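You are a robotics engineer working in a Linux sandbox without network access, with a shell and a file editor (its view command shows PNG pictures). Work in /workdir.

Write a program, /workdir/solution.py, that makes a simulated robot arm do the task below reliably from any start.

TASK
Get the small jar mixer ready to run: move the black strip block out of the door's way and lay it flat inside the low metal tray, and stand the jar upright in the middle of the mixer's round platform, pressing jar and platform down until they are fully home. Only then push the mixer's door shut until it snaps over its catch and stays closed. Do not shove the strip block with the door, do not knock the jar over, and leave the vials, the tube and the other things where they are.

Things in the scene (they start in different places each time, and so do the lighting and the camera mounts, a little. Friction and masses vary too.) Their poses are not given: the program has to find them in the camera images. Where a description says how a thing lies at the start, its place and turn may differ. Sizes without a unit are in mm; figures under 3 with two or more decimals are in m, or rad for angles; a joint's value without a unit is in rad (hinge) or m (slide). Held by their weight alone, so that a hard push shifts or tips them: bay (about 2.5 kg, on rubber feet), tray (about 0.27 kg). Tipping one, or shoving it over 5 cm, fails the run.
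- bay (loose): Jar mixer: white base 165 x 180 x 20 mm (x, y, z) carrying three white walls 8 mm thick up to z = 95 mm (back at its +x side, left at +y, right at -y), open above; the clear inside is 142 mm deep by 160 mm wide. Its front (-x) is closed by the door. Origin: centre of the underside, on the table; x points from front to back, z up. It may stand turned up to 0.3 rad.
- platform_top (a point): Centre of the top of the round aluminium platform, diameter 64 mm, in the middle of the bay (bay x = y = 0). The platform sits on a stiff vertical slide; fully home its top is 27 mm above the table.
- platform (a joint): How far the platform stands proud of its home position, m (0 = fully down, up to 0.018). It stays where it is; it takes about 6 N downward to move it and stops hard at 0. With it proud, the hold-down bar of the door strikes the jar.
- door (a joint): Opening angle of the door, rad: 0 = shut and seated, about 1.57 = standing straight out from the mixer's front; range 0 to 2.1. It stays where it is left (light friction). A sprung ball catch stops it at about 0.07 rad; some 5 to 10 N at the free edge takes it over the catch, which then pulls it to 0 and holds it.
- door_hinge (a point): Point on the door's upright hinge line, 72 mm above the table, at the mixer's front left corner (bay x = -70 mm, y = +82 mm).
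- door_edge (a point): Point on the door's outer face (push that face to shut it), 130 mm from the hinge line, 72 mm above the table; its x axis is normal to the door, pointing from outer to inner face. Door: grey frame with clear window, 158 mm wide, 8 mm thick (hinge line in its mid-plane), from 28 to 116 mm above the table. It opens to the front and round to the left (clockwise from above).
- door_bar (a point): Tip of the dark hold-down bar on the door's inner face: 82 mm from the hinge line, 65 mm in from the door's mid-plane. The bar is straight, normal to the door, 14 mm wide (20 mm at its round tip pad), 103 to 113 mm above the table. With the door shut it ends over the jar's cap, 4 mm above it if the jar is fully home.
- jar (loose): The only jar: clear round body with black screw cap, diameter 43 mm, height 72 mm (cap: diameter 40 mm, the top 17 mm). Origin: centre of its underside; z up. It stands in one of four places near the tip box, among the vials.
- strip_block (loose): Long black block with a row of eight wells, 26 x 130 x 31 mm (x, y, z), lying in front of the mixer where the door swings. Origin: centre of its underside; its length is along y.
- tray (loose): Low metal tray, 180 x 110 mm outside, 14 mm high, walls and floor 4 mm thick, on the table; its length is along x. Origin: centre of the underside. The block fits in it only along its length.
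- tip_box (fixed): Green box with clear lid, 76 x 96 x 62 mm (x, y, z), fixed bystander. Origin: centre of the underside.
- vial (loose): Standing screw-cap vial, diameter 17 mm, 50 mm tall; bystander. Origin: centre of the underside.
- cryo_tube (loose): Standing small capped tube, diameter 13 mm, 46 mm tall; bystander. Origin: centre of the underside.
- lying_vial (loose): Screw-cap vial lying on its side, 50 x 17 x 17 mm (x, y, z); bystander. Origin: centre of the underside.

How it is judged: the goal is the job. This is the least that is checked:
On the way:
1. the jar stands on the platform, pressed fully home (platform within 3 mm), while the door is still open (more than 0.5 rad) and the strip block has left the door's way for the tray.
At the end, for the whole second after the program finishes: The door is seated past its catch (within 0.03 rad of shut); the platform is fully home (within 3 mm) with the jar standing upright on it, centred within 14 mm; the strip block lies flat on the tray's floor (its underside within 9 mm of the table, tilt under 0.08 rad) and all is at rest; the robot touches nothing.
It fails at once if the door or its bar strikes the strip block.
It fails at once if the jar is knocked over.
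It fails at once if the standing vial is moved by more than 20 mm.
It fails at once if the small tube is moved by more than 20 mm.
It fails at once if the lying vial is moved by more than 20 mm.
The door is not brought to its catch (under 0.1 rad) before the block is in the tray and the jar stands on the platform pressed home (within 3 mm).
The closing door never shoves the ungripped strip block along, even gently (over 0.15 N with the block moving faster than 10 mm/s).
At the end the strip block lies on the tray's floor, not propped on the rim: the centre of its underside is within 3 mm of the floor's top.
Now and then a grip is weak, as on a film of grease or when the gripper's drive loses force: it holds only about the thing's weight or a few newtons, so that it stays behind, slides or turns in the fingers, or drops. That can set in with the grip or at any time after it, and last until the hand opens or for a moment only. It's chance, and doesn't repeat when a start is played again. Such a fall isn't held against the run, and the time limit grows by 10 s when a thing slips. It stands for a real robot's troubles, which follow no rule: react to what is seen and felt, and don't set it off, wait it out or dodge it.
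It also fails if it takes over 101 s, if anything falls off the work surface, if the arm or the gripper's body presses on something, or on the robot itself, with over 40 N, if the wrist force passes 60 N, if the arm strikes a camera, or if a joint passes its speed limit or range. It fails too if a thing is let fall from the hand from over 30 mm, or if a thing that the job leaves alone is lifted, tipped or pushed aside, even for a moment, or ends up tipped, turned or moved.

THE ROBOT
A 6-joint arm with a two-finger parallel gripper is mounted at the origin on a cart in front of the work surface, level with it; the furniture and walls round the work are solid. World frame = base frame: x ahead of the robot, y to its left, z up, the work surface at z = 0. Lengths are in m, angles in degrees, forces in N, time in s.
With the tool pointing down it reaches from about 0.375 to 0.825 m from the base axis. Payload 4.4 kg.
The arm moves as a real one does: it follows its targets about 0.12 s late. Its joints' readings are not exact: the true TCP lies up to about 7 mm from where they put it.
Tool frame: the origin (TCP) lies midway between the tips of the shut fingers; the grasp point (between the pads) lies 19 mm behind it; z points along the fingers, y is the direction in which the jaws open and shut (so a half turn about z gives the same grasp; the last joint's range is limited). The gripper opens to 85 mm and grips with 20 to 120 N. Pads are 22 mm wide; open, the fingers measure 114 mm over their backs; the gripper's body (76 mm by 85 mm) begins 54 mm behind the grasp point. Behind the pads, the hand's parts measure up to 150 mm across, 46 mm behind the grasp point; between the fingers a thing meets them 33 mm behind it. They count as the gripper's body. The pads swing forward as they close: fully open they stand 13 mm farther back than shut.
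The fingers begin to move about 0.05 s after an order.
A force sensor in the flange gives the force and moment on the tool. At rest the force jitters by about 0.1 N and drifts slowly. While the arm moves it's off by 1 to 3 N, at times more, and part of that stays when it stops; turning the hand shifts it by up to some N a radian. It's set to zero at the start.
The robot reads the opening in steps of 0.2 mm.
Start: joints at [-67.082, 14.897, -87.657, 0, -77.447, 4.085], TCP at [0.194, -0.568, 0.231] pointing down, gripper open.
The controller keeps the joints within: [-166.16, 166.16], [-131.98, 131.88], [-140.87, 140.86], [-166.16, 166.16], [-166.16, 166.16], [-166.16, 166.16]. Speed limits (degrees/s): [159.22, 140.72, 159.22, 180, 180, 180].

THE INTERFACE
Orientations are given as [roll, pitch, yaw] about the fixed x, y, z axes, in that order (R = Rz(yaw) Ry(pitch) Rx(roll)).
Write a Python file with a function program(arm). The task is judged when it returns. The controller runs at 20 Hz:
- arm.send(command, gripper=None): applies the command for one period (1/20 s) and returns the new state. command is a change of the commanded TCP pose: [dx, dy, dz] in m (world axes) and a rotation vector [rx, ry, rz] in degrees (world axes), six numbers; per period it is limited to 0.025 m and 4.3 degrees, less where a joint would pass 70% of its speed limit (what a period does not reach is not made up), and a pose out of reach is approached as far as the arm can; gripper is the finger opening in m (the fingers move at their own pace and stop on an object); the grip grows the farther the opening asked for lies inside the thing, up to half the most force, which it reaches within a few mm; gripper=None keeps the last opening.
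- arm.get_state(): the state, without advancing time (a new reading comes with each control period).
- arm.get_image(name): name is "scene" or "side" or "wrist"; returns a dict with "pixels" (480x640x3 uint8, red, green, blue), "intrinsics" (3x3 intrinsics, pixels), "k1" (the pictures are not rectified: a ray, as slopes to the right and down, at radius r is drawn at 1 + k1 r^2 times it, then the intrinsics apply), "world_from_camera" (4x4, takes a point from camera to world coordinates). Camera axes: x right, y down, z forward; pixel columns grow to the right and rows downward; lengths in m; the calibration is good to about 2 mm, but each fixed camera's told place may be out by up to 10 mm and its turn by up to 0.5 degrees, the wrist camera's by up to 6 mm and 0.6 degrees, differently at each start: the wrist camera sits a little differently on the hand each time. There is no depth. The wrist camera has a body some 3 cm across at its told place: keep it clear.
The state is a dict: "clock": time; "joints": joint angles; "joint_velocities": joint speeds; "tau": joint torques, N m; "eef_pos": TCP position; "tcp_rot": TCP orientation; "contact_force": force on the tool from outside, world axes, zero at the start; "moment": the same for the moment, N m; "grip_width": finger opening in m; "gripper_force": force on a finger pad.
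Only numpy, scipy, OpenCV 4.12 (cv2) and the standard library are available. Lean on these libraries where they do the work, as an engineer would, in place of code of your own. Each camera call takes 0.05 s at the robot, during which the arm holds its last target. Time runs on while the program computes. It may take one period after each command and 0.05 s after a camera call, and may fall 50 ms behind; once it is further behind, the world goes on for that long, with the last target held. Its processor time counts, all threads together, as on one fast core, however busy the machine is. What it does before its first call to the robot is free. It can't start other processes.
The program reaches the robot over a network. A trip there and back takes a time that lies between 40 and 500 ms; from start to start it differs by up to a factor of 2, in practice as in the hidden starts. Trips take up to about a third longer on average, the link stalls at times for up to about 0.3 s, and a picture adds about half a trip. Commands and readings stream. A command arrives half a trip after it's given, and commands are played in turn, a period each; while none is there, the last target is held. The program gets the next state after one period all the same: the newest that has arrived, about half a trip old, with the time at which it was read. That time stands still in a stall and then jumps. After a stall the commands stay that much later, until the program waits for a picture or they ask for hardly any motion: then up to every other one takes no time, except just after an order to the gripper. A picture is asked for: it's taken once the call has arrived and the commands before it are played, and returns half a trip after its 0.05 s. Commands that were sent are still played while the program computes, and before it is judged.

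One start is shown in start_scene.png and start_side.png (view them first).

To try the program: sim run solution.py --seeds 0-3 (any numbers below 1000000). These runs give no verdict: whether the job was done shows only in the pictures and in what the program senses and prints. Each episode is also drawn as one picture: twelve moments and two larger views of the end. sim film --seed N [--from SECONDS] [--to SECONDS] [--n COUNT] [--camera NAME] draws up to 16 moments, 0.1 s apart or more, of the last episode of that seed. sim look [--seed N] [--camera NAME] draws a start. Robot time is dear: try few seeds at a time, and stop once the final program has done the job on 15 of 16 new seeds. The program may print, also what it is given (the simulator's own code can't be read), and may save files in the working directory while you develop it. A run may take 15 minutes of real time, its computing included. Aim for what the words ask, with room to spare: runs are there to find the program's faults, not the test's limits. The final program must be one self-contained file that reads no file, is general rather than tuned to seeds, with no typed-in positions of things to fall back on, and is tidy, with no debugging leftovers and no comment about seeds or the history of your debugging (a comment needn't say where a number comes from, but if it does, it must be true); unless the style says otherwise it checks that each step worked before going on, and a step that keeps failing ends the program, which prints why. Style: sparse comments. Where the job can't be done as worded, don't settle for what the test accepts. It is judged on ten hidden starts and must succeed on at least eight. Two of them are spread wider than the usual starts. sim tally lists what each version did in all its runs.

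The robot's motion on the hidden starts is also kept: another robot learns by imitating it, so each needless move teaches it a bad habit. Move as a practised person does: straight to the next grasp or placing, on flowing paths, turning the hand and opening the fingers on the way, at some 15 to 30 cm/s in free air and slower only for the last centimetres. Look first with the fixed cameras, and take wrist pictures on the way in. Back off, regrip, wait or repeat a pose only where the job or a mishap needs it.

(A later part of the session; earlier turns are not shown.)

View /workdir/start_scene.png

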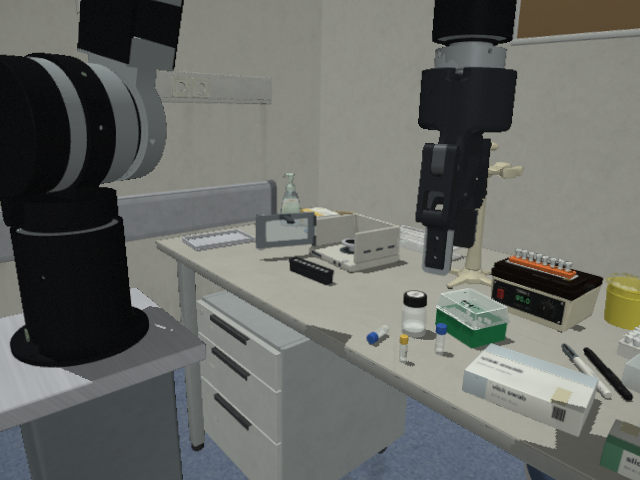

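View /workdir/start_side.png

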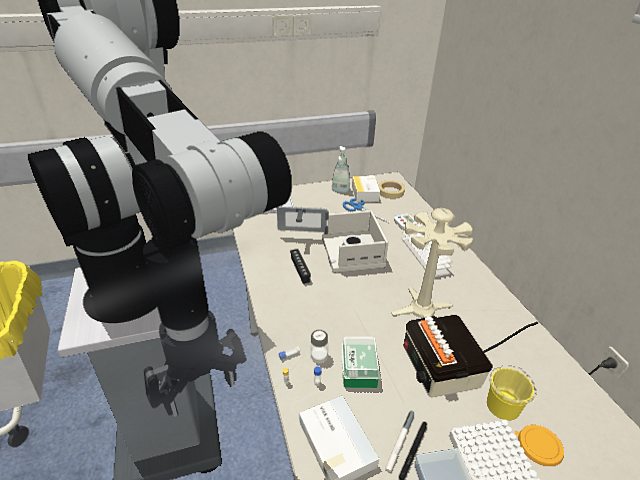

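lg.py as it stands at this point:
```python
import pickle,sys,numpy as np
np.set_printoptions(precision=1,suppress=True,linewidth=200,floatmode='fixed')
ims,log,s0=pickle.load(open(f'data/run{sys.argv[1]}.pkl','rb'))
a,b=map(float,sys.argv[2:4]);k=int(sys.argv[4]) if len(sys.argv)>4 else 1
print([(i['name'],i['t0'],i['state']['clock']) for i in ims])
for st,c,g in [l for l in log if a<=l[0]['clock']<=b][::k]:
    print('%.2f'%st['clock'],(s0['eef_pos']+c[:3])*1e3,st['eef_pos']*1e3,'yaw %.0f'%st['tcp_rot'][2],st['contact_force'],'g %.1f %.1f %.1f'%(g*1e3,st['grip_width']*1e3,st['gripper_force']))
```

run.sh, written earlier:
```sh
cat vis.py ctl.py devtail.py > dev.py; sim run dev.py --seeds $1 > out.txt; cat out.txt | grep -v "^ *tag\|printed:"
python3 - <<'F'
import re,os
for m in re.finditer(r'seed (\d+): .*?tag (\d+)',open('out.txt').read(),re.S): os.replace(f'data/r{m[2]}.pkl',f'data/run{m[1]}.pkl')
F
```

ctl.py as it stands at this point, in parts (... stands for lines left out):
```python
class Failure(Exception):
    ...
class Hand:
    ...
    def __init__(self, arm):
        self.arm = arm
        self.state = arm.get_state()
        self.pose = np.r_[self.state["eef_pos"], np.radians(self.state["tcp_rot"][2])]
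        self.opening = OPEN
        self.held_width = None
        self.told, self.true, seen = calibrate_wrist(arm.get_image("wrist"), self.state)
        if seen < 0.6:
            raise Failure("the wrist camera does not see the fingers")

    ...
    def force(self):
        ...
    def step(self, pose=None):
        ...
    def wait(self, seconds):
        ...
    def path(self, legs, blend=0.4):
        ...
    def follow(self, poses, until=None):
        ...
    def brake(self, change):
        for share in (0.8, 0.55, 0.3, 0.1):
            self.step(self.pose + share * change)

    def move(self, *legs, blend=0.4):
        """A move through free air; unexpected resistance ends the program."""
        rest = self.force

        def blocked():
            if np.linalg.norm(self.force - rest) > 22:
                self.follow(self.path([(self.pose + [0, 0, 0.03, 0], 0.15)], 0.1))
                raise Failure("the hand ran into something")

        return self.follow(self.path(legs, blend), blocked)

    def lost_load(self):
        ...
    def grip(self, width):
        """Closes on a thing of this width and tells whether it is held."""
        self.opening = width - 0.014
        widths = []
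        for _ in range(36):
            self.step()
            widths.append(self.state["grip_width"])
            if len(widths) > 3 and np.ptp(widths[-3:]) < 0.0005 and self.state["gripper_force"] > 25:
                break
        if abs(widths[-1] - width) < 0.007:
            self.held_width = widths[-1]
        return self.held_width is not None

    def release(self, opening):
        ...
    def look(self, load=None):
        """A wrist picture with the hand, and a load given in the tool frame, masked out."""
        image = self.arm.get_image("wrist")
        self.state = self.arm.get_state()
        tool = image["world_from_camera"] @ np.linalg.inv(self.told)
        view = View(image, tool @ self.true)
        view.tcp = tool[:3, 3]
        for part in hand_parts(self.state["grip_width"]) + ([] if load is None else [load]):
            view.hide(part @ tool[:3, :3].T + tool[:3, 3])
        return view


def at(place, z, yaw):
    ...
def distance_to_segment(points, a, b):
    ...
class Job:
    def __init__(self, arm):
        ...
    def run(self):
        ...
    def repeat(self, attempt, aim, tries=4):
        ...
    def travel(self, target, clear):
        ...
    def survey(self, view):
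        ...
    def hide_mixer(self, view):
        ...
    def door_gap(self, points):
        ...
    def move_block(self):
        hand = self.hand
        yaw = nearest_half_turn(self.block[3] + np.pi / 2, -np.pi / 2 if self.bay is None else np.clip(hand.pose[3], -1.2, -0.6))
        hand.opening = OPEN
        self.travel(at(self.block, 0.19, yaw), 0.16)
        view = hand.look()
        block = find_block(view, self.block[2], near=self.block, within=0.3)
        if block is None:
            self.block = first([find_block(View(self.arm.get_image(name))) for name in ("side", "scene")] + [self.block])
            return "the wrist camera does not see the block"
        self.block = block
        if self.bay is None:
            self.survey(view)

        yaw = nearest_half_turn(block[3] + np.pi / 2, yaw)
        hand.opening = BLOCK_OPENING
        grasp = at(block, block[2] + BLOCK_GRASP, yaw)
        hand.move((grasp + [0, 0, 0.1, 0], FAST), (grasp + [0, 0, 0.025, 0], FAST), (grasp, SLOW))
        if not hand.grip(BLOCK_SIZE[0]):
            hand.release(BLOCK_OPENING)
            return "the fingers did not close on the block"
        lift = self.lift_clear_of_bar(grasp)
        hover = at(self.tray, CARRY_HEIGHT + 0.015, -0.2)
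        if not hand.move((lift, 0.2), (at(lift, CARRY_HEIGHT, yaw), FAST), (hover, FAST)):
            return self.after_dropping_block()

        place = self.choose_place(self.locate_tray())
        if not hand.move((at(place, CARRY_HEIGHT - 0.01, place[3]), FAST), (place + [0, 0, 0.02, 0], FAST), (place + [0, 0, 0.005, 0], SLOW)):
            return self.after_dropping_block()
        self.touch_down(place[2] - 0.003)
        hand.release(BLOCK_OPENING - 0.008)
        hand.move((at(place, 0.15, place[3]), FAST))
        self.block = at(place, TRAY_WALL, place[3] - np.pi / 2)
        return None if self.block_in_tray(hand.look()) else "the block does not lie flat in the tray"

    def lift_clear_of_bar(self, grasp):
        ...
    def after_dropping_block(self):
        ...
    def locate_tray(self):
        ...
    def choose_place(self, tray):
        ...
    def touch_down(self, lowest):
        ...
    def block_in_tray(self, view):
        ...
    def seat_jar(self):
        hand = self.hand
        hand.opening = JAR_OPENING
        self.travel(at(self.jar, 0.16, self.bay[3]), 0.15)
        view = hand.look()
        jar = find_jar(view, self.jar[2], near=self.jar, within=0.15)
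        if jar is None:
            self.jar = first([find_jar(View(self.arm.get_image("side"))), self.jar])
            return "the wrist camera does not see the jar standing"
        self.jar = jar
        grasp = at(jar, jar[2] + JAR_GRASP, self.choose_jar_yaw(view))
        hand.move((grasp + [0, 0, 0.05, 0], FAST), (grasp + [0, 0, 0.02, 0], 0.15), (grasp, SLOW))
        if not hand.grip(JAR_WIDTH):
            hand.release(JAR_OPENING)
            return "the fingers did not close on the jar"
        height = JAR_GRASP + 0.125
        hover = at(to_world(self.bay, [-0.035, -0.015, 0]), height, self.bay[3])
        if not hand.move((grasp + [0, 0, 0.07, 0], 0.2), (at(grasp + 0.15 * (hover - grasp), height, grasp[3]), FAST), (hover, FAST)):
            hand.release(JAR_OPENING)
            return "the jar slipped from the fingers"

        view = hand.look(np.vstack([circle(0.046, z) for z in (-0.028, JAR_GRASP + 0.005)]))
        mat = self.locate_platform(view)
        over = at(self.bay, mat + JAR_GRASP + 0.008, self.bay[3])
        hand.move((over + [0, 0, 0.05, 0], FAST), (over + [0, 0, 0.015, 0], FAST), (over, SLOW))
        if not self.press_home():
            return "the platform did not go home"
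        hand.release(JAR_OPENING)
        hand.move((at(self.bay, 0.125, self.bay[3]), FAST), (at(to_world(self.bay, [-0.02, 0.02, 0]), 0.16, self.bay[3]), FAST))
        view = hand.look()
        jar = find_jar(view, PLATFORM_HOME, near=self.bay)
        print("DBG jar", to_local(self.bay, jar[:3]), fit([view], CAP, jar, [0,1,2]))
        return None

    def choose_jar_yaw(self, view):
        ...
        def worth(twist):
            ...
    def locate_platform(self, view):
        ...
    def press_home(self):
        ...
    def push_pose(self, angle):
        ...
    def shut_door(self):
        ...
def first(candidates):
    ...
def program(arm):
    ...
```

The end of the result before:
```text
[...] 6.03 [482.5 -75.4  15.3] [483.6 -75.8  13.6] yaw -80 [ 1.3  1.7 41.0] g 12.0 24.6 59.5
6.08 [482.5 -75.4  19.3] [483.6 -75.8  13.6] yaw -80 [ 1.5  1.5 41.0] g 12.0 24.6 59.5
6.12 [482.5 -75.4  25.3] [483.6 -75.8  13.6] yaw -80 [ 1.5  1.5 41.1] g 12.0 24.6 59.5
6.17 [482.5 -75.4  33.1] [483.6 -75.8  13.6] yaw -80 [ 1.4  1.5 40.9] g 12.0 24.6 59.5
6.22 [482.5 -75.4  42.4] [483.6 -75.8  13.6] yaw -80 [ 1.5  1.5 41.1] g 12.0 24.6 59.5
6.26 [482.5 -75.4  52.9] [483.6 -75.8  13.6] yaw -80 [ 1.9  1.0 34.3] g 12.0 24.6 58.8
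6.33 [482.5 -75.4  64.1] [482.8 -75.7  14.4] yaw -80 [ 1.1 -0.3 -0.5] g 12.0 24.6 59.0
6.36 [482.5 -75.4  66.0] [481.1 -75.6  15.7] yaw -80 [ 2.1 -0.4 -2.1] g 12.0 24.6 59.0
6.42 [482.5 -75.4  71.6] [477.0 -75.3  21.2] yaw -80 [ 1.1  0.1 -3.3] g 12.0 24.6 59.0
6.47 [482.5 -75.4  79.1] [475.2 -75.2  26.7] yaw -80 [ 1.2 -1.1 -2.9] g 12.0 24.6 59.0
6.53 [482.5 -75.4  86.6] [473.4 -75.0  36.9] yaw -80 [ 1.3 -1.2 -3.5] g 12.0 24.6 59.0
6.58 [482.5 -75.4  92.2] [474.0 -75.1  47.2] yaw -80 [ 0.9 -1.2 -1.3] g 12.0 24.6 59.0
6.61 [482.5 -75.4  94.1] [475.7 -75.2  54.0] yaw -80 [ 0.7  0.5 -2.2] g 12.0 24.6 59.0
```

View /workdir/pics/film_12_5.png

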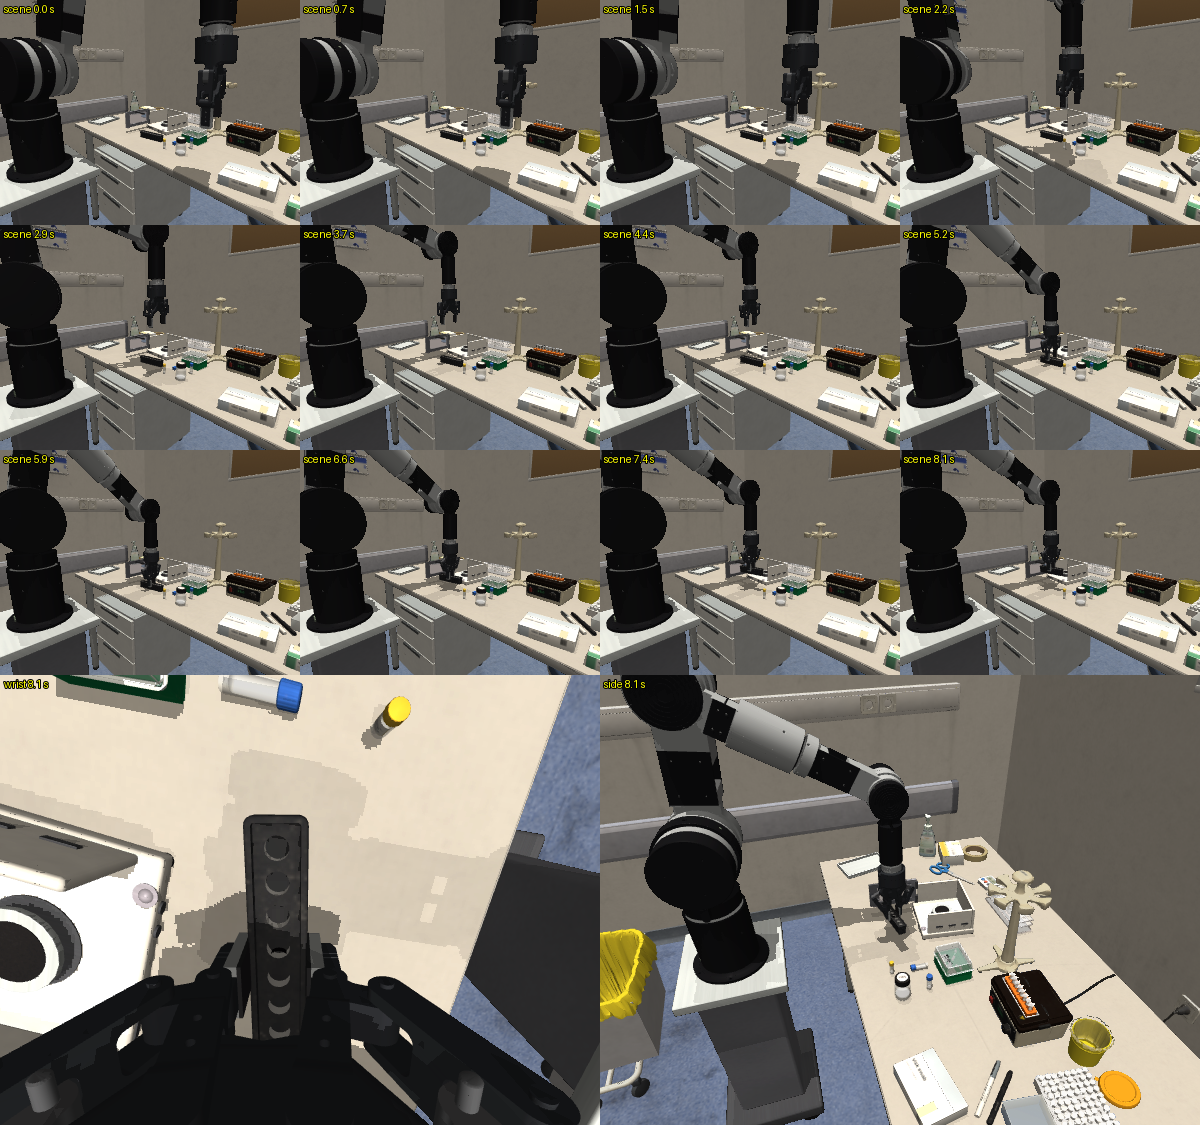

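```bash
cd /workdir; python3 - <<'E'
s=open('ctl.py').read()
s=s.replace('''        rest = self.force

        def blocked():
            if np.linalg.norm(self.force - rest) > 22:''','''
        def blocked():
            if np.linalg.norm(self.force - self.rest) > 30:''')
s=s.replace("        self.held_width = None\n        self.told","        self.held_width = None\n        self.rest = self.force\n        self.told")
s=s.replace("        self.state = self.arm.get_state()\n        tool","        self.state = self.arm.get_state()\n        self.rest = self.force\n        tool")
s=s.replace('''        self.opening = width - 0.014
        widths = []
        for _ in range(36):
            self.step()
''','''        self.opening = width - 0.014
        widths = []
        for i in range(36):
            # Easing up keeps the pads, which swing forward, from pressing the thing onto the table.
            self.step(self.pose + [0, 0, 0.001 * (i < 5), 0])
''')
s=s.replace("grasp = at(block, block[2] + BLOCK_GRASP, yaw)","grasp = at(block, block[2] + BLOCK_GRASP - 0.004, yaw)")
s=s.replace("grasp = at(jar, jar[2] + JAR_GRASP,","grasp = at(jar, jar[2] + JAR_GRASP - 0.004,")
open('ctl.py','w').write(s)
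E
bash run.sh 5; python3 lg.py 5 5 50 2
```

```text
seed 5: ran (33.71 s, 0.56 s of it while the program computed)
  peaks (forces smoothed over 0.04 s; joint_speed as a share of its limit): {'wrist_N': 32.75, 'joint_speed': 0.33}
    DBG place (np.float64(0.035), np.float64(0.21997439809308092), array([0.4861, 0.3943, 0.016 , 0.2355])) [0.    0.    0.016]
    DBG block [-0.0006 -0.      0.004 ] -1.571621494082566 1.0 [ 0.4856  0.3942  0.0046 -1.3369]
    DBG bay [ 0.6635 -0.014   0.     -0.1358] [ 0.6629 -0.0131  0.0357  0.    ] [ 0.6625 -0.0128  0.     -0.1292] 0.8349116849314197
    DBG jar [-0.0005 -0.0003  0.027 ] [ 0.6616 -0.0131  0.0254  0.    ]
    DBG door [-0.0014 -0.0005  0.     -0.0062] (np.float64(0.5655919638266671), np.float64(0.02605508832720735))
seed 5 drawn, picture: /workdir/pics/film_13_5.png
1 run
[('wrist', 0.0, 0.1167), ('scene', 0.1167, 0.525), ('side', 0.525, 0.75), ('wrist', 3.3417, 3.6417), ('wrist', 8.55, 8.9083), ('wrist', 12.2083, 12.475), ('wrist', 15.2583, 15.7), ('wrist', 19.35, 19.6083), ('wrist', 26.3583, 26.6167), ('wrist', 32.0833, 32.35)]
5.00 [482.5 -75.4  19.9] [486.4 -74.9  62.3] yaw -80 [-0.5  0.9 -1.5] g 52.0 52.0 0.0
5.10 [482.5 -75.4  13.7] [484.6 -74.8  39.9] yaw -80 [ 1.2  2.4 -0.5] g 52.0 52.0 0.0
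5.20 [482.5 -75.4   9.7] [483.3 -74.7  25.1] yaw -80 [ 1.1 -0.2 -0.0] g 52.0 52.0 0.0
5.30 [482.5 -75.4   8.2] [483.4 -74.8  17.5] yaw -80 [ 1.2 -0.6 -1.4] g 52.0 52.0 0.0
5.38 [482.5 -75.4   8.0] [484.2 -75.3  14.6] yaw -80 [ 1.1  0.3 -0.6] g 52.0 52.0 0.0
5.47 [482.5 -75.4  10.0] [484.7 -75.6  12.6] yaw -80 [ 1.1 -0.8 -0.7] g 12.0 52.0 0.0
5.60 [482.5 -75.4  12.0] [484.3 -75.8  10.9] yaw -80 [ 1.6 -0.9 -0.3] g 12.0 52.0 0.0
5.70 [482.5 -75.4  13.0] [483.9 -75.8  10.3] yaw -80 [ 1.1 -0.8 -0.3] g 12.0 39.9 0.0
5.80 [482.5 -75.4  13.0] [484.0 -75.8  10.4] yaw -80 [-5.5  2.2 39.3] g 12.0 25.2 34.9
5.89 [482.5 -75.4  13.0] [484.1 -75.8  10.6] yaw -80 [ 1.8 -1.4  4.3] g 12.0 24.8 58.6
6.00 [482.5 -75.4  14.1] [483.1 -75.7  10.7] yaw -80 [ 1.1 -0.3 -0.5] g 12.0 24.6 58.9
6.10 [482.5 -75.4  20.3] [482.4 -75.7  11.1] yaw -80 [ 0.9 -0.1 -0.9] g 12.0 24.6 58.9
6.20 [482.5 -75.4  34.1] [482.2 -75.6  12.0] yaw -80 [ 0.6 -0.5 -1.1] g 12.0 24.6 58.9
6.30 [482.5 -75.4  54.3] [481.3 -75.6  14.2] yaw -80 [ 0.3 -0.3 -1.8] g 12.0 24.6 58.9
6.40 [482.5 -75.4  78.3] [478.6 -75.4  20.5] yaw -80 [ 0.7  0.2 -2.6] g 12.0 24.6 58.9
6.49 [482.5 -75.4 105.1] [475.5 -75.2  32.2] yaw -80 [ 1.5 -0.7 -2.7] g 12.0 24.6 58.9
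6.60 [482.5 -73.7 131.3] [473.9 -75.1  54.1] yaw -80 [ 0.8  1.0 -2.7] g 12.0 24.6 58.9
6.68 [482.5 -64.6 150.6] [475.0 -75.1  75.7] yaw -80 [ 0.7  1.1 -1.6] g 12.0 24.6 58.9
6.80 [482.6 -45.0 159.6] [477.0 -75.3 108.7] yaw -80 [ 0.1 -1.2 -1.2] g 12.0 24.6 58.9
6.90 [482.6 -18.4 161.9] [478.7 -74.3 135.2] yaw -80 [ 0.9 -1.1 -2.6] g 12.0 24.6 58.9
7.00 [482.7   9.6 162.8] [480.8 -64.8 154.3] yaw -78 [ 1.9 -1.4  0.1] g 12.0 24.6 58.9
7.10 [482.8  37.6 163.8] [481.8 -44.1 162.8] yaw -75 [-0.8 -1.4 -0.7] g 12.0 24.6 58.9
7.20 [482.8  65.5 164.7] [482.4 -16.9 165.1] yaw -71 [-1.6  0.7 -0.1] g 12.0 24.6 58.9
7.30 [482.9  93.5 165.6] [481.6  11.7 165.2] yaw -67 [-0.2 -0.9 -0.1] g 12.0 24.6 58.9
7.40 [482.9 121.5 166.5] [480.2  39.6 165.8] yaw -62 [ 0.2 -3.9 -0.2] g 12.0 24.6 58.9
7.50 [483.0 149.5 167.5] [480.4  67.5 167.8] yaw -58 [ 2.2 -1.1 -0.6] g 12.0 24.6 58.9
7.60 [483.1 177.5 168.4] [481.2  95.5 169.5] yaw -54 [-0.4 -1.2 -1.2] g 12.0 24.6 58.9
7.69 [483.1 205.5 169.3] [481.4 121.0 170.3] yaw -50 [-1.6 -1.8 -0.9] g 12.0 24.6 58.9
7.80 [483.2 233.4 170.3] [481.5 151.1 171.0] yaw -45 [ 0.1 -1.3  0.2] g 12.0 24.6 58.9
7.90 [483.2 261.4 171.2] [481.6 178.9 171.8] yaw -41 [ 1.2 -1.0 -1.0] g 12.0 24.6 58.9
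8.00 [483.3 289.4 172.1] [481.9 206.7 172.8] yaw -37 [ 0.5 -0.8 -2.5] g 12.0 24.6 58.9
8.10 [483.3 317.4 173.1] [482.1 234.5 173.9] yaw -33 [-1.3 -1.8 -1.4] g 12.0 24.6 58.9
8.10 [483.4 344.1 173.9] [482.1 234.5 173.9] yaw -33 [-1.3 -1.8 -1.4] g 12.0 24.6 58.9
8.29 [483.4 364.2 174.6] [482.8 287.2 175.7] yaw -25 [-0.2  0.6 -0.3] g 12.0 24.6 58.9
8.36 [483.5 373.9 174.9] [483.6 298.8 175.0] yaw -23 [ 0.4 -0.7 -0.7] g 12.0 24.6 58.9
8.50 [483.5 375.9 175.0] [482.4 319.8 174.8] yaw -19 [-2.1 -3.0 -0.7] g 12.0 24.6 58.9
9.05 [483.5 376.0 174.9] [483.4 373.5 173.4] yaw -12 [-1.3 -2.4 -0.8] g 12.0 24.6 58.9
9.14 [483.6 376.8 173.8] [483.5 373.7 174.0] yaw -12 [-1.0 -2.3 -0.4] g 12.0 24.6 58.9
9.25 [484.0 379.5 170.2] [483.2 374.3 174.7] yaw -12 [-1.1 -2.3 -0.1] g 12.0 24.6 58.9
9.28 [484.6 383.9 164.2] [483.1 374.5 174.8] yaw -11 [-1.4 -2.4 -0.2] g 12.0 24.6 58.9
9.46 [485.3 388.9 155.9] [482.9 376.4 175.7] yaw -9 [-1.7 -2.0 -1.1] g 12.0 24.6 58.9
9.54 [485.8 392.5 142.1] [483.0 377.9 176.1] yaw -7 [-1.3 -3.0 -1.2] g 12.0 24.6 58.9
9.66 [486.1 394.1 120.5] [483.4 380.5 173.7] yaw -3 [-1.3 -4.1  0.6] g 12.0 24.6 58.9
9.74 [486.1 394.3  93.5] [484.2 384.3 168.9] yaw 2 [ 0.1 -4.0 -0.5] g 12.0 24.6 58.9
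9.85 [486.1 394.3  66.6] [485.5 389.9 158.1] yaw 8 [-1.6 -3.9  0.7] g 12.0 24.6 58.9
9.94 [486.1 394.3  44.7] [488.5 395.3 145.5] yaw 11 [-2.6 -2.7 -0.4] g 12.0 24.6 58.9
10.05 [486.1 394.3  31.0] [492.0 399.7 123.7] yaw 13 [-1.9 -3.0  2.0] g 12.0 24.6 58.9
10.16 [486.1 394.3  24.4] [491.5 399.3  93.6] yaw 13 [-2.0 -2.6 -0.1] g 12.0 24.6 58.9
10.26 [486.1 394.3  21.7] [489.7 397.7  66.0] yaw 14 [-1.5 -5.3 -1.9] g 12.0 24.6 58.9
10.34 [486.1 394.3  21.0] [488.6 396.6  47.7] yaw 14 [-2.5 -3.0 -0.4] g 12.0 24.6 58.9
10.46 [486.1 394.3  20.8] [487.7 395.8  31.3] yaw 14 [-1.6 -2.3 -1.5] g 12.0 24.6 58.9
10.56 [486.1 394.3  19.5] [486.9 395.0  25.1] yaw 14 [-1.7 -3.8 -0.8] g 12.0 24.6 58.9
10.65 [486.1 394.3  18.0] [486.9 395.0  23.9] yaw 14 [-1.5 -3.4 -0.9] g 12.0 24.6 58.9
10.73 [486.1 394.3  16.5] [487.0 395.1  23.6] yaw 14 [-1.0 -3.7 -0.1] g 12.0 24.6 58.9
10.86 [486.1 394.3  15.0] [487.5 395.5  23.2] yaw 14 [-1.4 -3.1 -0.0] g 12.0 24.6 58.9
10.95 [486.1 394.3  13.6] [487.5 395.6  22.1] yaw 14 [-1.1 -3.2 -0.1] g 12.0 24.6 58.9
11.06 [486.1 394.3  13.0] [486.9 395.0  19.3] yaw 14 [-0.5 -3.4 -0.1] g 12.0 24.6 58.9
11.16 [486.1 394.3  13.0] [486.3 394.4  16.2] yaw 14 [-0.7 -3.4 -0.7] g 44.0 24.6 58.9
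11.24 [486.1 394.3  13.0] [485.9 394.1  14.1] yaw 14 [-0.6 -3.4 -0.9] g 44.0 24.6 58.9
11.36 [486.1 394.3  13.3] [485.7 393.9  12.8] yaw 14 [-0.9 -3.2 -0.4] g 44.0 40.5 0.0
11.46 [486.1 394.3  17.6] [485.7 393.9  12.8] yaw 14 [-1.0 -3.1 -0.1] g 44.0 43.9 0.0
11.56 [486.1 394.3  31.6] [485.7 393.9  12.8] yaw 14 [-1.0 -3.1 -0.1] g 44.0 43.9 0.0
11.64 [486.1 394.3  55.3] [485.7 393.9  12.8] yaw 14 [-1.0 -3.1  0.0] g 44.0 43.9 0.0
11.75 [486.1 394.3  83.0] [484.7 392.9  15.0] yaw 14 [-2.1 -3.7 -2.2] g 44.0 43.9 0.0
11.86 [486.1 394.3 110.5] [480.5 389.0  28.5] yaw 14 [-1.7 -5.0 -0.6] g 44.0 43.9 0.0
11.96 [486.1 394.3 133.2] [479.3 387.9  53.0] yaw 14 [-2.3 -3.5  0.1] g 44.0 43.9 0.0
12.04 [486.1 394.3 146.1] [480.7 389.2  79.1] yaw 14 [-1.2 -2.5 -0.8] g 44.0 43.9 0.0
12.15 [486.1 394.3 149.8] [483.2 391.6 112.6] yaw 14 [-1.2 -3.5  2.5] g 44.0 43.9 0.0
12.53 [486.1 394.1 150.0] [485.7 393.9 151.3] yaw 14 [-1.4 -3.8 -0.4] g 64.0 43.9 0.0
12.62 [485.8 389.8 150.1] [485.3 393.6 150.2] yaw 14 [-1.3 -3.8  0.5] g 64.0 43.9 0.0
12.72 [485.0 375.8 150.3] [485.3 393.5 149.4] yaw 14 [-1.3 -3.4  0.4] g 64.0 52.3 0.0
12.82 [483.6 352.2 150.6] [485.4 393.3 149.4] yaw 14 [-1.8 -2.9 -0.1] g 64.0 64.0 0.0
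12.93 [482.0 324.5 151.0] [485.7 386.0 148.9] yaw 13 [-0.3 -1.9  0.1] g 64.0 64.0 0.0
13.03 [480.4 296.5 151.4] [483.7 365.2 146.9] yaw 13 [-3.0 -1.9 -0.2] g 64.0 64.0 0.0
13.12 [478.8 268.6 151.8] [481.3 337.7 147.5] yaw 12 [-1.6 -1.5 -1.7] g 64.0 64.0 0.0
13.22 [477.2 240.6 152.2] [479.8 312.4 150.4] yaw 11 [-2.4 -3.1 -1.6] g 64.0 64.0 0.0
13.32 [475.5 212.7 152.6] [479.2 287.4 153.6] yaw 10 [-1.0 -2.0 -0.8] g 64.0 64.0 0.0
13.43 [473.9 184.7 153.0] [478.4 260.9 154.7] yaw 9 [-0.6 -3.5  1.2] g 64.0 64.0 0.0
13.52 [472.3 156.8 153.5] [476.7 235.5 154.0] yaw 9 [-1.7 -3.5  0.6] g 64.0 64.0 0.0
13.62 [470.7 128.8 153.9] [474.4 204.7 153.8] yaw 8 [-1.8 -2.0 -1.4] g 64.0 64.0 0.0
13.72 [469.0 100.9 154.3] [472.9 178.9 154.4] yaw 7 [-1.4 -4.1 -1.4] g 64.0 64.0 0.0
13.81 [467.4  72.9 154.7] [471.6 153.4 155.3] yaw 6 [-1.5 -3.9 -0.5] g 64.0 64.0 0.0
13.92 [465.8  45.0 155.1] [470.0 123.2 156.0] yaw 5 [-1.2 -2.9  0.5] g 64.0 64.0 0.0
14.02 [464.2  17.0 155.5] [468.6  96.7 156.5] yaw 4 [-1.0 -2.4  0.1] g 64.0 64.0 0.0
14.12 [462.5 -10.9 155.9] [467.4  69.8 156.8] yaw 4 [-3.1 -1.1  1.5] g 64.0 64.0 0.0
14.22 [460.9 -38.9 156.3] [466.0  39.6 157.1] yaw 3 [-1.5 -0.8  0.3] g 64.0 64.0 0.0
14.32 [459.3 -66.8 156.7] [464.8  13.9 157.5] yaw 2 [-0.6 -2.9  0.8] g 64.0 64.0 0.0
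14.38 [457.7 -94.8 157.1] [464.0  -4.8 157.9] yaw 1 [-0.9 -3.6 -0.5] g 64.0 64.0 0.0
14.53 [ 456.0 -122.7  157.5] [461.6 -44.5 158.3] yaw 0 [-1.3 -2.1  0.8] g 64.0 64.0 0.0
14.62 [ 454.4 -150.7  157.9] [458.4 -70.0 158.1] yaw -1 [-0.6 -2.7  1.1] g 64.0 64.0 0.0
14.72 [ 452.8 -178.6  158.3] [ 454.5 -100.0  157.8] yaw -2 [ 0.1 -0.4  1.2] g 64.0 64.0 0.0
14.81 [ 451.2 -206.6  158.7] [ 453.3 -123.2  158.4] yaw -2 [-2.6 -4.1 -0.3] g 64.0 64.0 0.0
14.93 [ 449.5 -234.5  159.1] [ 452.3 -155.8  159.1] yaw -3 [-0.4 -3.5 -0.1] g 64.0 64.0 0.0
15.03 [ 448.0 -261.2  159.5] [ 451.1 -183.7  159.3] yaw -4 [-0.4 -0.8  0.6] g 64.0 64.0 0.0
15.12 [ 446.8 -281.4  159.8] [ 449.2 -211.5  159.4] yaw -5 [-1.7 -2.1 -0.2] g 64.0 64.0 0.0
15.20 [ 446.3 -291.0  160.0] [ 448.0 -232.2  159.7] yaw -6 [-4.3 -2.6  0.2] g 64.0 64.0 0.0
15.26 [ 446.1 -293.1  160.0] [ 447.1 -248.0  159.9] yaw -6 [-3.2 -2.1 -0.7] g 64.0 64.0 0.0
15.75 [ 446.2 -293.1  159.7] [ 445.1 -291.5  158.5] yaw -8 [-1.6 -2.3 -0.1] g 64.0 64.0 0.0
15.82 [ 446.3 -293.0  155.4] [ 445.3 -291.6  158.6] yaw -8 [-1.4 -2.3 -0.1] g 64.0 64.0 0.0
15.94 [ 447.0 -292.5  141.5] [ 446.3 -292.2  159.6] yaw -8 [-2.1 -2.3 -0.1] g 64.0 64.0 0.0
16.02 [ 448.0 -291.8  118.6] [ 446.4 -292.2  159.8] yaw -8 [-1.8 -2.6  0.0] g 64.0 64.0 0.0
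16.15 [ 448.8 -291.2   95.1] [ 451.0 -294.7  158.5] yaw -8 [-1.1 -3.6  1.9] g 64.0 64.0 0.0
16.23 [ 449.2 -290.9   76.7] [ 454.7 -296.7  149.7] yaw -8 [-1.4 -1.9  0.2] g 64.0 64.0 0.0
16.35 [ 449.2 -290.8   63.6] [ 454.1 -296.4  122.6] yaw -8 [-1.7 -2.4  2.4] g 64.0 64.0 0.0
16.44 [ 449.2 -290.8   54.2] [ 451.7 -295.1   98.4] yaw -8 [-0.8 -2.4 -0.8] g 64.0 64.0 0.0
16.54 [ 449.2 -290.8   47.4] [ 449.7 -294.0   77.3] yaw -8 [-0.7 -2.1 -1.2] g 64.0 64.0 0.0
16.65 [ 449.2 -290.8   43.1] [ 449.4 -293.9   62.4] yaw -8 [-2.5 -2.1  0.2] g 64.0 64.0 0.0
16.75 [ 449.2 -290.8   41.3] [ 449.3 -293.8   53.9] yaw -8 [-2.3 -3.4  1.1] g 64.0 64.0 0.0
16.85 [ 449.2 -290.8   41.0] [ 449.6 -293.1   48.4] yaw -8 [-1.7 -2.3  0.1] g 64.0 64.0 0.0
16.94 [ 449.2 -290.8   43.0] [ 449.8 -292.4   45.1] yaw -8 [-1.6 -1.9  0.4] g 29.0 64.0 0.0
17.05 [ 449.2 -290.8   45.0] [ 449.8 -291.7   43.0] yaw -8 [-1.6 -2.9 -0.1] g 29.0 64.0 0.0
17.15 [ 449.2 -290.8   46.0] [ 449.8 -291.5   42.7] yaw -8 [-1.6 -3.0  0.2] g 29.0 50.8 0.0
17.25 [ 449.2 -290.8   46.0] [ 449.9 -291.5   42.9] yaw -8 [-3.8 -2.1 29.8] g 29.0 38.8 58.7
17.34 [ 449.2 -290.8   46.0] [ 450.0 -291.5   43.1] yaw -8 [-2.4 -2.4  4.3] g 29.0 38.8 59.6
17.45 [ 449.2 -290.8   47.1] [ 449.5 -291.3   43.3] yaw -8 [-1.7 -2.5 -2.0] g 29.0 38.8 60.2
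17.55 [ 449.2 -290.8   53.3] [ 448.8 -290.9   43.7] yaw -8 [-1.6 -2.8 -1.7] g 29.0 38.8 60.2
17.62 [ 449.2 -290.8   67.1] [ 448.7 -290.8   44.4] yaw -8 [-1.6 -2.6 -2.2] g 29.0 38.8 60.3
17.74 [ 449.5 -290.4   86.1] [ 447.7 -290.3   46.7] yaw -8 [-0.7 -2.9 -3.5] g 29.0 38.8 60.3
17.84 [ 451.8 -287.0  106.4] [ 444.8 -288.7   52.5] yaw -8 [-1.4 -3.1 -4.3] g 29.0 38.8 60.3
17.95 [ 457.6 -278.2  127.5] [ 443.0 -287.7   67.5] yaw -8 [-1.5 -3.4 -3.4] g 29.0 38.8 60.3
18.03 [ 466.8 -264.5  147.7] [ 445.0 -287.7   85.3] yaw -8 [-1.1 -1.4  0.3] g 29.0 38.8 60.3
18.14 [ 478.4 -247.1  162.4] [ 449.9 -284.2  110.4] yaw -8 [-1.8 -3.8 -0.9] g 29.0 38.8 60.3
18.25 [ 492.2 -226.3  168.9] [ 457.6 -274.1  134.4] yaw -8 [-2.2 -2.7 -2.8] g 29.0 38.8 60.3
18.33 [ 507.4 -203.5  170.0] [ 466.2 -262.6  150.9] yaw -8 [-2.9 -1.6 -0.9] g 29.0 38.8 60.3
18.44 [ 522.9 -180.2  170.0] [ 479.7 -244.7  166.4] yaw -8 [-0.7 -3.8 -1.0] g 29.0 38.8 60.3
18.55 [ 538.4 -156.9  170.0] [ 495.4 -222.2  174.4] yaw -8 [-0.1 -2.6 -3.1] g 29.0 38.8 60.3
18.64 [ 553.9 -133.5  170.0] [ 509.5 -201.0  177.2] yaw -8 [-2.5 -2.1 -1.9] g 29.0 38.8 60.3
18.75 [ 569.5 -110.2  170.0] [ 525.8 -175.3  177.0] yaw -8 [-0.8 -3.5 -1.7] g 29.0 38.8 60.3
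18.85 [585.0 -86.9 170.0] [ 540.8 -151.8  176.0] yaw -8 [-1.2 -2.2 -2.0] g 29.0 38.8 60.3
18.93 [600.4 -63.8 170.0] [ 552.2 -134.3  175.5] yaw -8 [-1.7 -1.4 -2.0] g 29.0 38.8 60.3
19.04 [614.1 -43.1 170.0] [ 570.2 -107.1  175.4] yaw -8 [-2.3 -2.2 -2.5] g 29.0 38.8 60.3
19.15 [623.0 -29.8 170.0] [587.0 -82.0 175.7] yaw -8 [-2.2 -2.6 -2.3] g 29.0 38.8 60.3
19.22 [626.3 -24.8 170.0] [597.2 -66.7 175.8] yaw -8 [-0.3 -2.9 -1.7] g 29.0 38.8 60.3
19.35 [626.8 -24.1 170.0] [615.4 -39.9 175.3] yaw -8 [-0.3 -0.9 -1.8] g 29.0 38.8 60.3
19.71 [627.9 -23.8 169.0] [626.2 -24.4 170.5] yaw -8 [-0.9 -2.4 -1.4] g 29.0 38.8 60.3
19.82 [634.1 -21.8 163.4] [626.2 -24.4 170.5] yaw -8 [-0.7 -2.6 -1.0] g 29.0 38.8 60.3
19.91 [646.1 -18.0 150.0] [626.2 -24.4 170.5] yaw -8 [-0.9 -2.5 -1.5] g 29.0 38.8 60.3
20.01 [657.2 -14.5 130.1] [628.4 -24.4 171.1] yaw -8 [-1.9 -3.5 -1.3] g 29.0 38.8 60.3
20.11 [661.9 -13.0 110.9] [636.3 -22.6 167.4] yaw -8 [-3.2 -3.5  1.1] g 29.0 38.8 60.3
20.22 [662.5 -12.8  98.1] [651.4 -18.4 151.7] yaw -8 [-1.0 -2.6 -1.0] g 29.0 38.8 60.3
20.31 [662.5 -12.8  91.8] [658.7 -15.7 130.5] yaw -8 [-1.3 -1.0 -1.9] g 29.0 38.8 60.3
20.42 [662.5 -12.8  89.3] [661.9 -14.4 106.6] yaw -8 [-1.3 -2.2 -4.1] g 29.0 38.8 60.3
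20.52 [662.5 -12.8  88.7] [664.0 -13.9  95.8] yaw -7 [-0.4 -1.6 -2.3] g 29.0 38.8 60.3
20.57 [662.5 -12.8  88.7] [664.0 -13.7  93.3] yaw -7 [-0.3 -2.2 -0.6] g 29.0 38.8 60.3
20.72 [662.5 -12.8  88.7] [662.5 -13.4  89.7] yaw -7 [-1.7 -3.7 -1.4] g 29.0 38.8 60.3
20.82 [662.5 -12.8  88.7] [662.6 -13.2  89.3] yaw -7 [-1.6 -3.2 -1.7] g 29.0 38.8 60.3
20.91 [662.5 -12.8  88.6] [662.9 -13.1  89.8] yaw -7 [-1.5 -3.1 -0.8] g 29.0 38.8 60.3
21.02 [662.5 -12.8  88.1] [663.2 -13.1  90.3] yaw -7 [-1.7 -3.0 -0.8] g 29.0 38.8 60.3
21.10 [662.5 -12.8  87.5] [663.3 -13.1  90.3] yaw -7 [-1.4 -2.8 -1.1] g 29.0 38.8 60.3
21.19 [662.5 -12.8  86.9] [663.4 -13.0  90.3] yaw -7 [-1.2 -3.1 -1.1] g 29.0 38.8 60.3
21.32 [662.5 -12.8  86.3] [663.6 -13.0  90.1] yaw -7 [-0.3 -2.5 -1.2] g 29.0 38.8 60.3
21.42 [662.5 -12.8  85.7] [663.1 -13.1  89.4] yaw -7 [-1.2 -2.1 -1.2] g 29.0 38.8 60.3
21.52 [662.5 -12.8  85.1] [663.1 -13.1  89.1] yaw -7 [-0.8 -2.5 -1.4] g 29.0 38.8 60.3
21.61 [662.5 -12.8  84.5] [663.4 -13.0  89.1] yaw -7 [-1.3 -2.6 -1.2] g 29.0 38.8 60.3
21.70 [662.5 -12.8  83.9] [663.8 -13.0  89.1] yaw -7 [-1.0 -2.6 -1.3] g 29.0 38.8 60.3
21.82 [662.5 -12.8  83.3] [663.8 -13.0  88.1] yaw -7 [-0.8 -2.2 -1.5] g 29.0 38.8 60.3
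21.92 [662.5 -12.8  82.7] [663.5 -13.0  86.4] yaw -7 [-1.3 -2.1 -1.7] g 29.0 38.8 60.3
22.01 [662.5 -12.8  82.1] [662.9 -13.1  84.7] yaw -7 [-1.1 -3.0 -1.3] g 29.0 38.8 60.3
22.11 [662.5 -12.8  81.5] [662.1 -13.1  83.1] yaw -7 [-1.3 -2.0 -1.5] g 29.0 38.8 60.3
22.18 [662.5 -12.8  80.9] [662.1 -13.1  82.7] yaw -7 [-1.4 -2.0 -1.7] g 29.0 38.8 60.3
22.32 [662.5 -12.8  80.3] [662.5 -13.1  82.4] yaw -7 [-1.4 -1.8 -1.4] g 29.0 38.8 60.3
22.42 [662.5 -12.8  79.7] [662.7 -13.1  82.2] yaw -7 [-1.1 -2.2 -1.0] g 29.0 38.8 60.3
22.52 [662.5 -12.8  79.1] [662.9 -13.1  81.7] yaw -7 [-1.6 -2.7 -1.6] g 29.0 38.8 60.3
22.61 [662.5 -12.8  78.5] [663.0 -13.1  81.2] yaw -7 [-2.2 -2.3  2.4] g 29.0 38.8 60.6
22.71 [662.5 -12.8  77.9] [663.2 -13.0  80.7] yaw -7 [-2.0 -2.1  2.0] g 29.0 38.8 60.6
22.81 [662.5 -12.8  77.3] [662.9 -13.1  79.8] yaw -7 [-0.6 -2.0  2.3] g 29.0 38.8 60.6
22.92 [662.5 -12.8  76.7] [662.4 -13.1  78.8] yaw -7 [-1.2 -2.4  2.1] g 29.0 38.8 60.6
23.02 [662.5 -12.8  76.1] [662.4 -13.1  78.2] yaw -7 [-1.1 -2.6  1.8] g 29.0 38.8 60.6
23.10 [662.5 -12.8  75.5] [662.5 -13.1  77.7] yaw -7 [-1.7 -2.8  1.4] g 29.0 38.8 60.6
23.22 [662.5 -12.8  74.9] [662.7 -13.1  77.2] yaw -7 [-2.1 -2.6  2.3] g 29.0 38.8 60.6
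23.32 [662.5 -12.8  74.3] [662.8 -13.1  76.8] yaw -7 [-2.4 -2.2  2.1] g 29.0 38.8 60.6
23.42 [662.5 -12.8  73.7] [663.0 -13.1  76.4] yaw -7 [-2.0 -2.5  2.5] g 29.0 38.8 60.6
23.51 [662.5 -12.8  73.1] [662.8 -13.1  75.7] yaw -7 [-1.2 -2.3  2.3] g 29.0 38.8 60.7
23.62 [662.5 -12.8  72.5] [662.3 -13.1  74.7] yaw -7 [-1.6 -2.7  1.6] g 29.0 38.8 60.7
23.71 [662.5 -12.8  71.9] [662.4 -13.1  74.1] yaw -7 [-2.0 -2.9  2.0] g 29.0 38.8 60.6
23.80 [662.5 -12.8  71.3] [662.4 -13.1  73.7] yaw -7 [-1.8 -3.5  1.8] g 29.0 38.8 60.6
23.89 [662.5 -12.8  70.7] [662.6 -13.1  73.2] yaw -7 [-2.2 -2.8  2.2] g 29.0 38.8 60.6
24.02 [662.5 -12.8  70.1] [662.8 -13.1  72.7] yaw -7 [-2.1 -3.1  2.2] g 29.0 38.8 60.6
24.12 [662.5 -12.8  69.5] [663.0 -13.1  72.2] yaw -7 [-2.3 -3.5  2.1] g 29.0 38.8 60.6
24.20 [662.5 -12.8  68.9] [662.9 -13.1  71.6] yaw -7 [-1.4 -2.9  2.4] g 29.0 38.8 60.7
24.29 [662.5 -12.8  68.3] [662.4 -13.1  70.6] yaw -7 [-1.0 -2.7  2.3] g 29.0 38.8 60.7
24.39 [662.5 -12.8  67.7] [662.3 -13.1  70.0] yaw -7 [-1.3 -2.4  2.0] g 29.0 38.8 60.7
24.52 [662.5 -12.8  67.1] [662.5 -13.1  69.6] yaw -7 [-3.4 -2.4 16.4] g 29.0 38.8 62.1
24.62 [662.5 -12.8  67.1] [662.6 -13.1  69.5] yaw -7 [-4.5 -2.6 18.4] g 29.0 38.8 62.4
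24.72 [662.5 -12.8  67.1] [662.9 -13.1  69.5] yaw -7 [-5.0 -2.3 24.6] g 29.0 38.8 63.0
24.81 [662.5 -12.8  67.1] [663.1 -13.1  69.4] yaw -7 [-5.7 -2.4 32.0] g 29.0 38.8 63.8
24.92 [662.5 -12.8  67.1] [663.1 -13.1  69.4] yaw -7 [-5.9 -2.3 32.2] g 29.0 38.8 63.9
24.98 [662.5 -12.8  67.1] [663.1 -13.1  69.4] yaw -7 [-5.8 -2.7 32.2] g 29.0 38.8 63.9
25.12 [662.5 -12.8  67.1] [663.2 -13.1  69.4] yaw -7 [-5.9 -2.4 32.4] g 29.0 38.8 63.9
25.21 [662.5 -12.8  67.1] [663.2 -13.1  69.4] yaw -7 [-5.7 -2.6 32.3] g 29.0 38.8 63.9
25.32 [662.5 -12.8  67.1] [663.2 -13.1  69.4] yaw -7 [-5.9 -2.5 32.2] g 29.0 38.8 63.9
25.42 [662.5 -12.8  67.1] [663.2 -13.1  69.4] yaw -7 [-6.0 -2.5 32.4] g 64.0 38.8 63.9
25.52 [662.5 -12.8  67.1] [663.2 -13.1  69.4] yaw -7 [-5.9 -2.4 32.1] g 64.0 38.8 63.9
25.62 [662.5 -12.8  67.4] [663.1 -13.1  68.6] yaw -7 [-1.6 -2.5  0.4] g 64.0 50.6 0.0
25.72 [662.5 -12.8  71.7] [662.4 -13.1  67.5] yaw -7 [-0.7 -2.2  0.6] g 64.0 63.6 0.0
25.79 [662.5 -12.7  85.6] [662.2 -13.1  67.0] yaw -7 [-1.6 -2.9  0.3] g 64.0 64.0 0.0
25.92 [660.9 -10.7 108.4] [662.2 -13.1  66.9] yaw -7 [-1.7 -2.6  0.4] g 64.0 64.0 0.0
26.00 [656.3  -4.6 132.4] [660.9 -13.1  67.3] yaw -7 [-0.6 -2.3 -0.8] g 64.0 64.0 0.0
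26.10 [650.1   3.3 149.7] [653.9 -13.3  75.0] yaw -7 [-2.2 -3.0 -1.4] g 64.0 64.0 0.0
26.22 [646.3   8.3 158.0] [652.5 -10.6 101.4] yaw -8 [-1.7 -1.7 -0.1] g 64.0 64.0 0.0
26.27 [645.3   9.6 159.9] [652.4  -7.2 117.8] yaw -8 [-2.0 -1.2  0.2] g 64.0 64.0 0.0
26.66 [645.1   9.8 160.0] [648.2  10.3 165.5] yaw -7 [-0.8 -2.6  0.4] g 0.0 64.0 0.0
26.75 [641.6  12.3 159.6] [646.2  10.1 162.1] yaw -7 [-1.5 -2.3  0.1] g 0.0 64.0 0.0
26.86 [630.3  20.5 158.3] [645.1  10.0 159.5] yaw -7 [-0.9 -2.1 -0.3] g 0.0 56.9 0.0
26.98 [611.3  34.4 156.1] [643.1  10.0 157.4] yaw -7 [-0.1 -3.4 -0.0] g 0.0 38.4 0.0
27.07 [589.0  50.7 153.6] [635.9  12.6 153.7] yaw -8 [ 1.0 -4.3 -0.9] g 0.0 25.8 0.0
27.17 [566.5  67.2 151.0] [621.9  21.7 149.5] yaw -8 [-0.4 -2.9  0.8] g 0.0 10.7 0.0
27.28 [543.9  83.6 148.5] [598.8  38.3 147.5] yaw -8 [-0.6 -1.0  0.4] g 0.0 0.0 0.0
27.38 [521.6  99.9 145.8] [578.0  53.5 147.5] yaw -8 [-1.2 -2.0 -1.2] g 0.0 0.0 0.0
27.45 [502.5 113.9 141.4] [561.1  66.1 147.5] yaw -8 [ 0.3 -2.7 -0.1] g 0.0 0.0 0.0
27.45 [491.0 122.2 132.7] [561.1  66.1 147.5] yaw -8 [ 0.3 -2.7 -0.1] g 0.0 0.0 0.0
27.66 [487.4 124.8 119.7] [515.8  99.4 144.0] yaw -7 [-2.6 -2.3  1.1] g 0.0 0.0 0.0
27.78 [486.7 123.8 106.1] [505.8 107.3 144.7] yaw -7 [-2.3 -3.1 -0.2] g 0.0 0.0 0.0
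27.87 [485.1 118.2  96.6] [504.8 112.7 143.1] yaw -8 [-0.7 -2.8  0.5] g 0.0 0.0 0.0
27.98 [482.2 106.8  92.6] [494.1 120.8 131.8] yaw -8 [-0.3 -0.4  1.4] g 0.0 0.0 0.0
28.08 [479.6  91.8  92.0] [486.4 123.9 117.9] yaw -7 [-3.2 -2.0  0.9] g 0.0 0.0 0.0
28.17 [478.7  76.0  92.0] [485.9 123.9 109.0] yaw -7 [-2.2 -1.9  0.2] g 0.0 0.0 0.0
28.28 [479.9  60.1  92.0] [484.5 118.6  97.0] yaw -7 [-1.4 -0.7 -1.1] g 0.0 0.0 0.0
28.38 [483.1  44.6  92.0] [480.0 105.4  89.5] yaw -7 [-0.5 -3.0 -0.3] g 0.0 0.0 0.0
28.48 [488.3  29.6  92.0] [476.0  88.4  86.7] yaw -7 [-1.7 -1.2 -1.0] g 0.0 -0.0 0.3
28.57 [495.3  15.3  92.0] [476.2  73.2  89.0] yaw -7 [-2.8 -0.9 -0.8] g 0.0 -0.0 0.3
28.68 [504.1   2.1  92.0] [479.2  57.6  92.4] yaw -8 [-2.3 -2.1 -0.3] g 0.0 -0.0 0.3
28.77 [514.4 -10.0  92.0] [480.9  41.8  92.4] yaw -8 [-4.7 -1.7  0.5] g 0.0 -0.0 0.3
28.86 [526.3 -20.6  92.0] [482.7  28.9  91.7] yaw -8 [-2.1 -1.2 -0.3] g 0.0 -0.0 0.3
28.98 [538.9 -29.4  92.0] [491.7  11.3  92.0] yaw -8 [-2.4 -2.6 -1.8] g 0.0 -0.0 0.3
29.08 [550.2 -35.9  92.0] [503.9  -1.3  92.8] yaw -8 [-3.6 -2.7 -3.0] g 0.0 0.0 0.4
29.18 [557.4 -39.4  92.0] [516.7 -12.7  92.8] yaw -8 [-4.0 -2.3 -0.0] g 0.0 -0.0 0.4
29.27 [560.2 -40.6  92.0] [527.8 -22.2  91.7] yaw -8 [-1.7 -1.0 -0.4] g 0.0 -0.0 0.3
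29.38 [560.7 -40.8  92.0] [539.5 -31.0  90.5] yaw -8 [-2.3 -2.3 -0.4] g 0.0 -0.0 0.3
29.44 [560.7 -40.8  92.0] [547.1 -35.6  90.0] yaw -8 [-2.4 -1.2  0.0] g 0.0 -0.0 0.3
29.56 [560.7 -40.8  92.0] [556.6 -40.3  89.4] yaw -8 [-1.2 -2.1  0.4] g 0.0 -0.0 0.2
29.66 [560.7 -40.8  92.0] [559.9 -41.3  89.6] yaw -7 [-2.0 -2.6 -0.6] g 0.0 0.0 0.2
29.78 [560.8 -40.8  92.0] [559.9 -41.3  89.9] yaw -7 [-2.6 -2.7  0.2] g 0.0 0.0 0.0
29.88 [561.4 -41.0  92.0] [560.0 -41.3  90.6] yaw -7 [-2.3 -2.7  0.2] g 0.0 0.0 0.0
29.97 [562.2 -41.2  92.0] [560.3 -41.3  91.5] yaw -7 [-1.4 -2.8 -0.5] g 0.0 0.0 0.2
30.08 [563.0 -41.5  92.0] [560.5 -41.3  92.3] yaw -7 [-1.6 -2.0  0.4] g 0.0 0.0 0.1
30.18 [563.7 -41.7  92.0] [560.6 -41.3  92.6] yaw -7 [-1.4 -2.8 -0.7] g 0.0 0.0 0.2
30.27 [564.5 -41.9  92.0] [562.3 -41.3  94.0] yaw -7 [-2.1 -2.1  0.2] g 0.0 0.0 0.2
30.38 [565.3 -42.1  92.0] [564.6 -41.3  95.7] yaw -7 [-3.1 -1.9 -1.5] g 0.0 0.0 0.9
30.48 [566.0 -42.4  92.0] [565.0 -41.3  95.8] yaw -7 [-6.3 -2.7  2.6] g 0.0 0.0 2.4
30.54 [566.8 -42.6  92.0] [565.1 -41.5  95.0] yaw -7 [-7.7 -0.5  7.0] g 0.0 -0.0 3.4
30.68 [567.6 -42.8  92.0] [565.2 -42.1  93.6] yaw -7 [-11.7   0.3  10.2] g 0.0 -0.0 5.2
30.78 [568.3 -43.1  92.0] [565.6 -42.3  93.4] yaw -7 [-15.3   1.9  12.9] g 0.0 -0.0 7.1
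30.88 [568.3 -43.1  92.0] [566.1 -42.4  93.5] yaw -7 [-13.1   1.4   9.1] g 0.0 -0.0 6.1
30.98 [568.3 -43.1  92.0] [566.9 -42.5  93.6] yaw -7 [-11.1   1.8   5.6] g 0.0 -0.0 5.2
31.06 [568.3 -43.1  92.0] [567.6 -42.7  93.6] yaw -7 [-9.5  1.9  5.4] g 0.0 -0.0 4.3
31.18 [568.3 -43.1  92.0] [568.4 -42.9  93.6] yaw -7 [-8.0  0.9  6.8] g 0.0 -0.0 3.5
31.27 [568.3 -43.1  92.0] [568.4 -42.9  93.6] yaw -7 [-7.2  0.5  5.7] g 0.0 -0.0 2.9
31.38 [567.9 -42.9  92.3] [568.5 -42.9  93.6] yaw -7 [-6.8  0.4  5.5] g 0.0 -0.0 2.7
31.48 [565.6 -42.1  94.2] [568.5 -42.9  93.6] yaw -7 [-6.9  0.7  5.7] g 0.0 -0.0 2.7
31.58 [561.0 -40.6 100.5] [568.5 -42.9  93.6] yaw -7 [-6.8  0.6  5.3] g 0.0 -0.0 2.7
31.68 [556.8 -39.2 114.7] [568.5 -42.9  93.6] yaw -7 [-7.0  0.6  5.6] g 0.0 -0.0 2.7
31.77 [555.1 -38.6 133.5] [567.8 -42.9  95.2] yaw -7 [-1.2 -3.2 -0.7] g 0.0 -0.0 0.0
31.84 [554.8 -38.5 147.1] [564.6 -42.9  98.7] yaw -7 [ 0.0 -2.6  0.1] g 0.0 0.0 0.0
31.97 [554.8 -38.5 151.7] [555.5 -42.1 115.0] yaw -8 [-0.1 -2.5 -0.8] g 0.0 0.0 0.0
32.08 [554.8 -38.5 152.0] [551.8 -40.8 137.9] yaw -8 [-2.8 -3.2 -0.3] g 0.0 0.0 0.0
```

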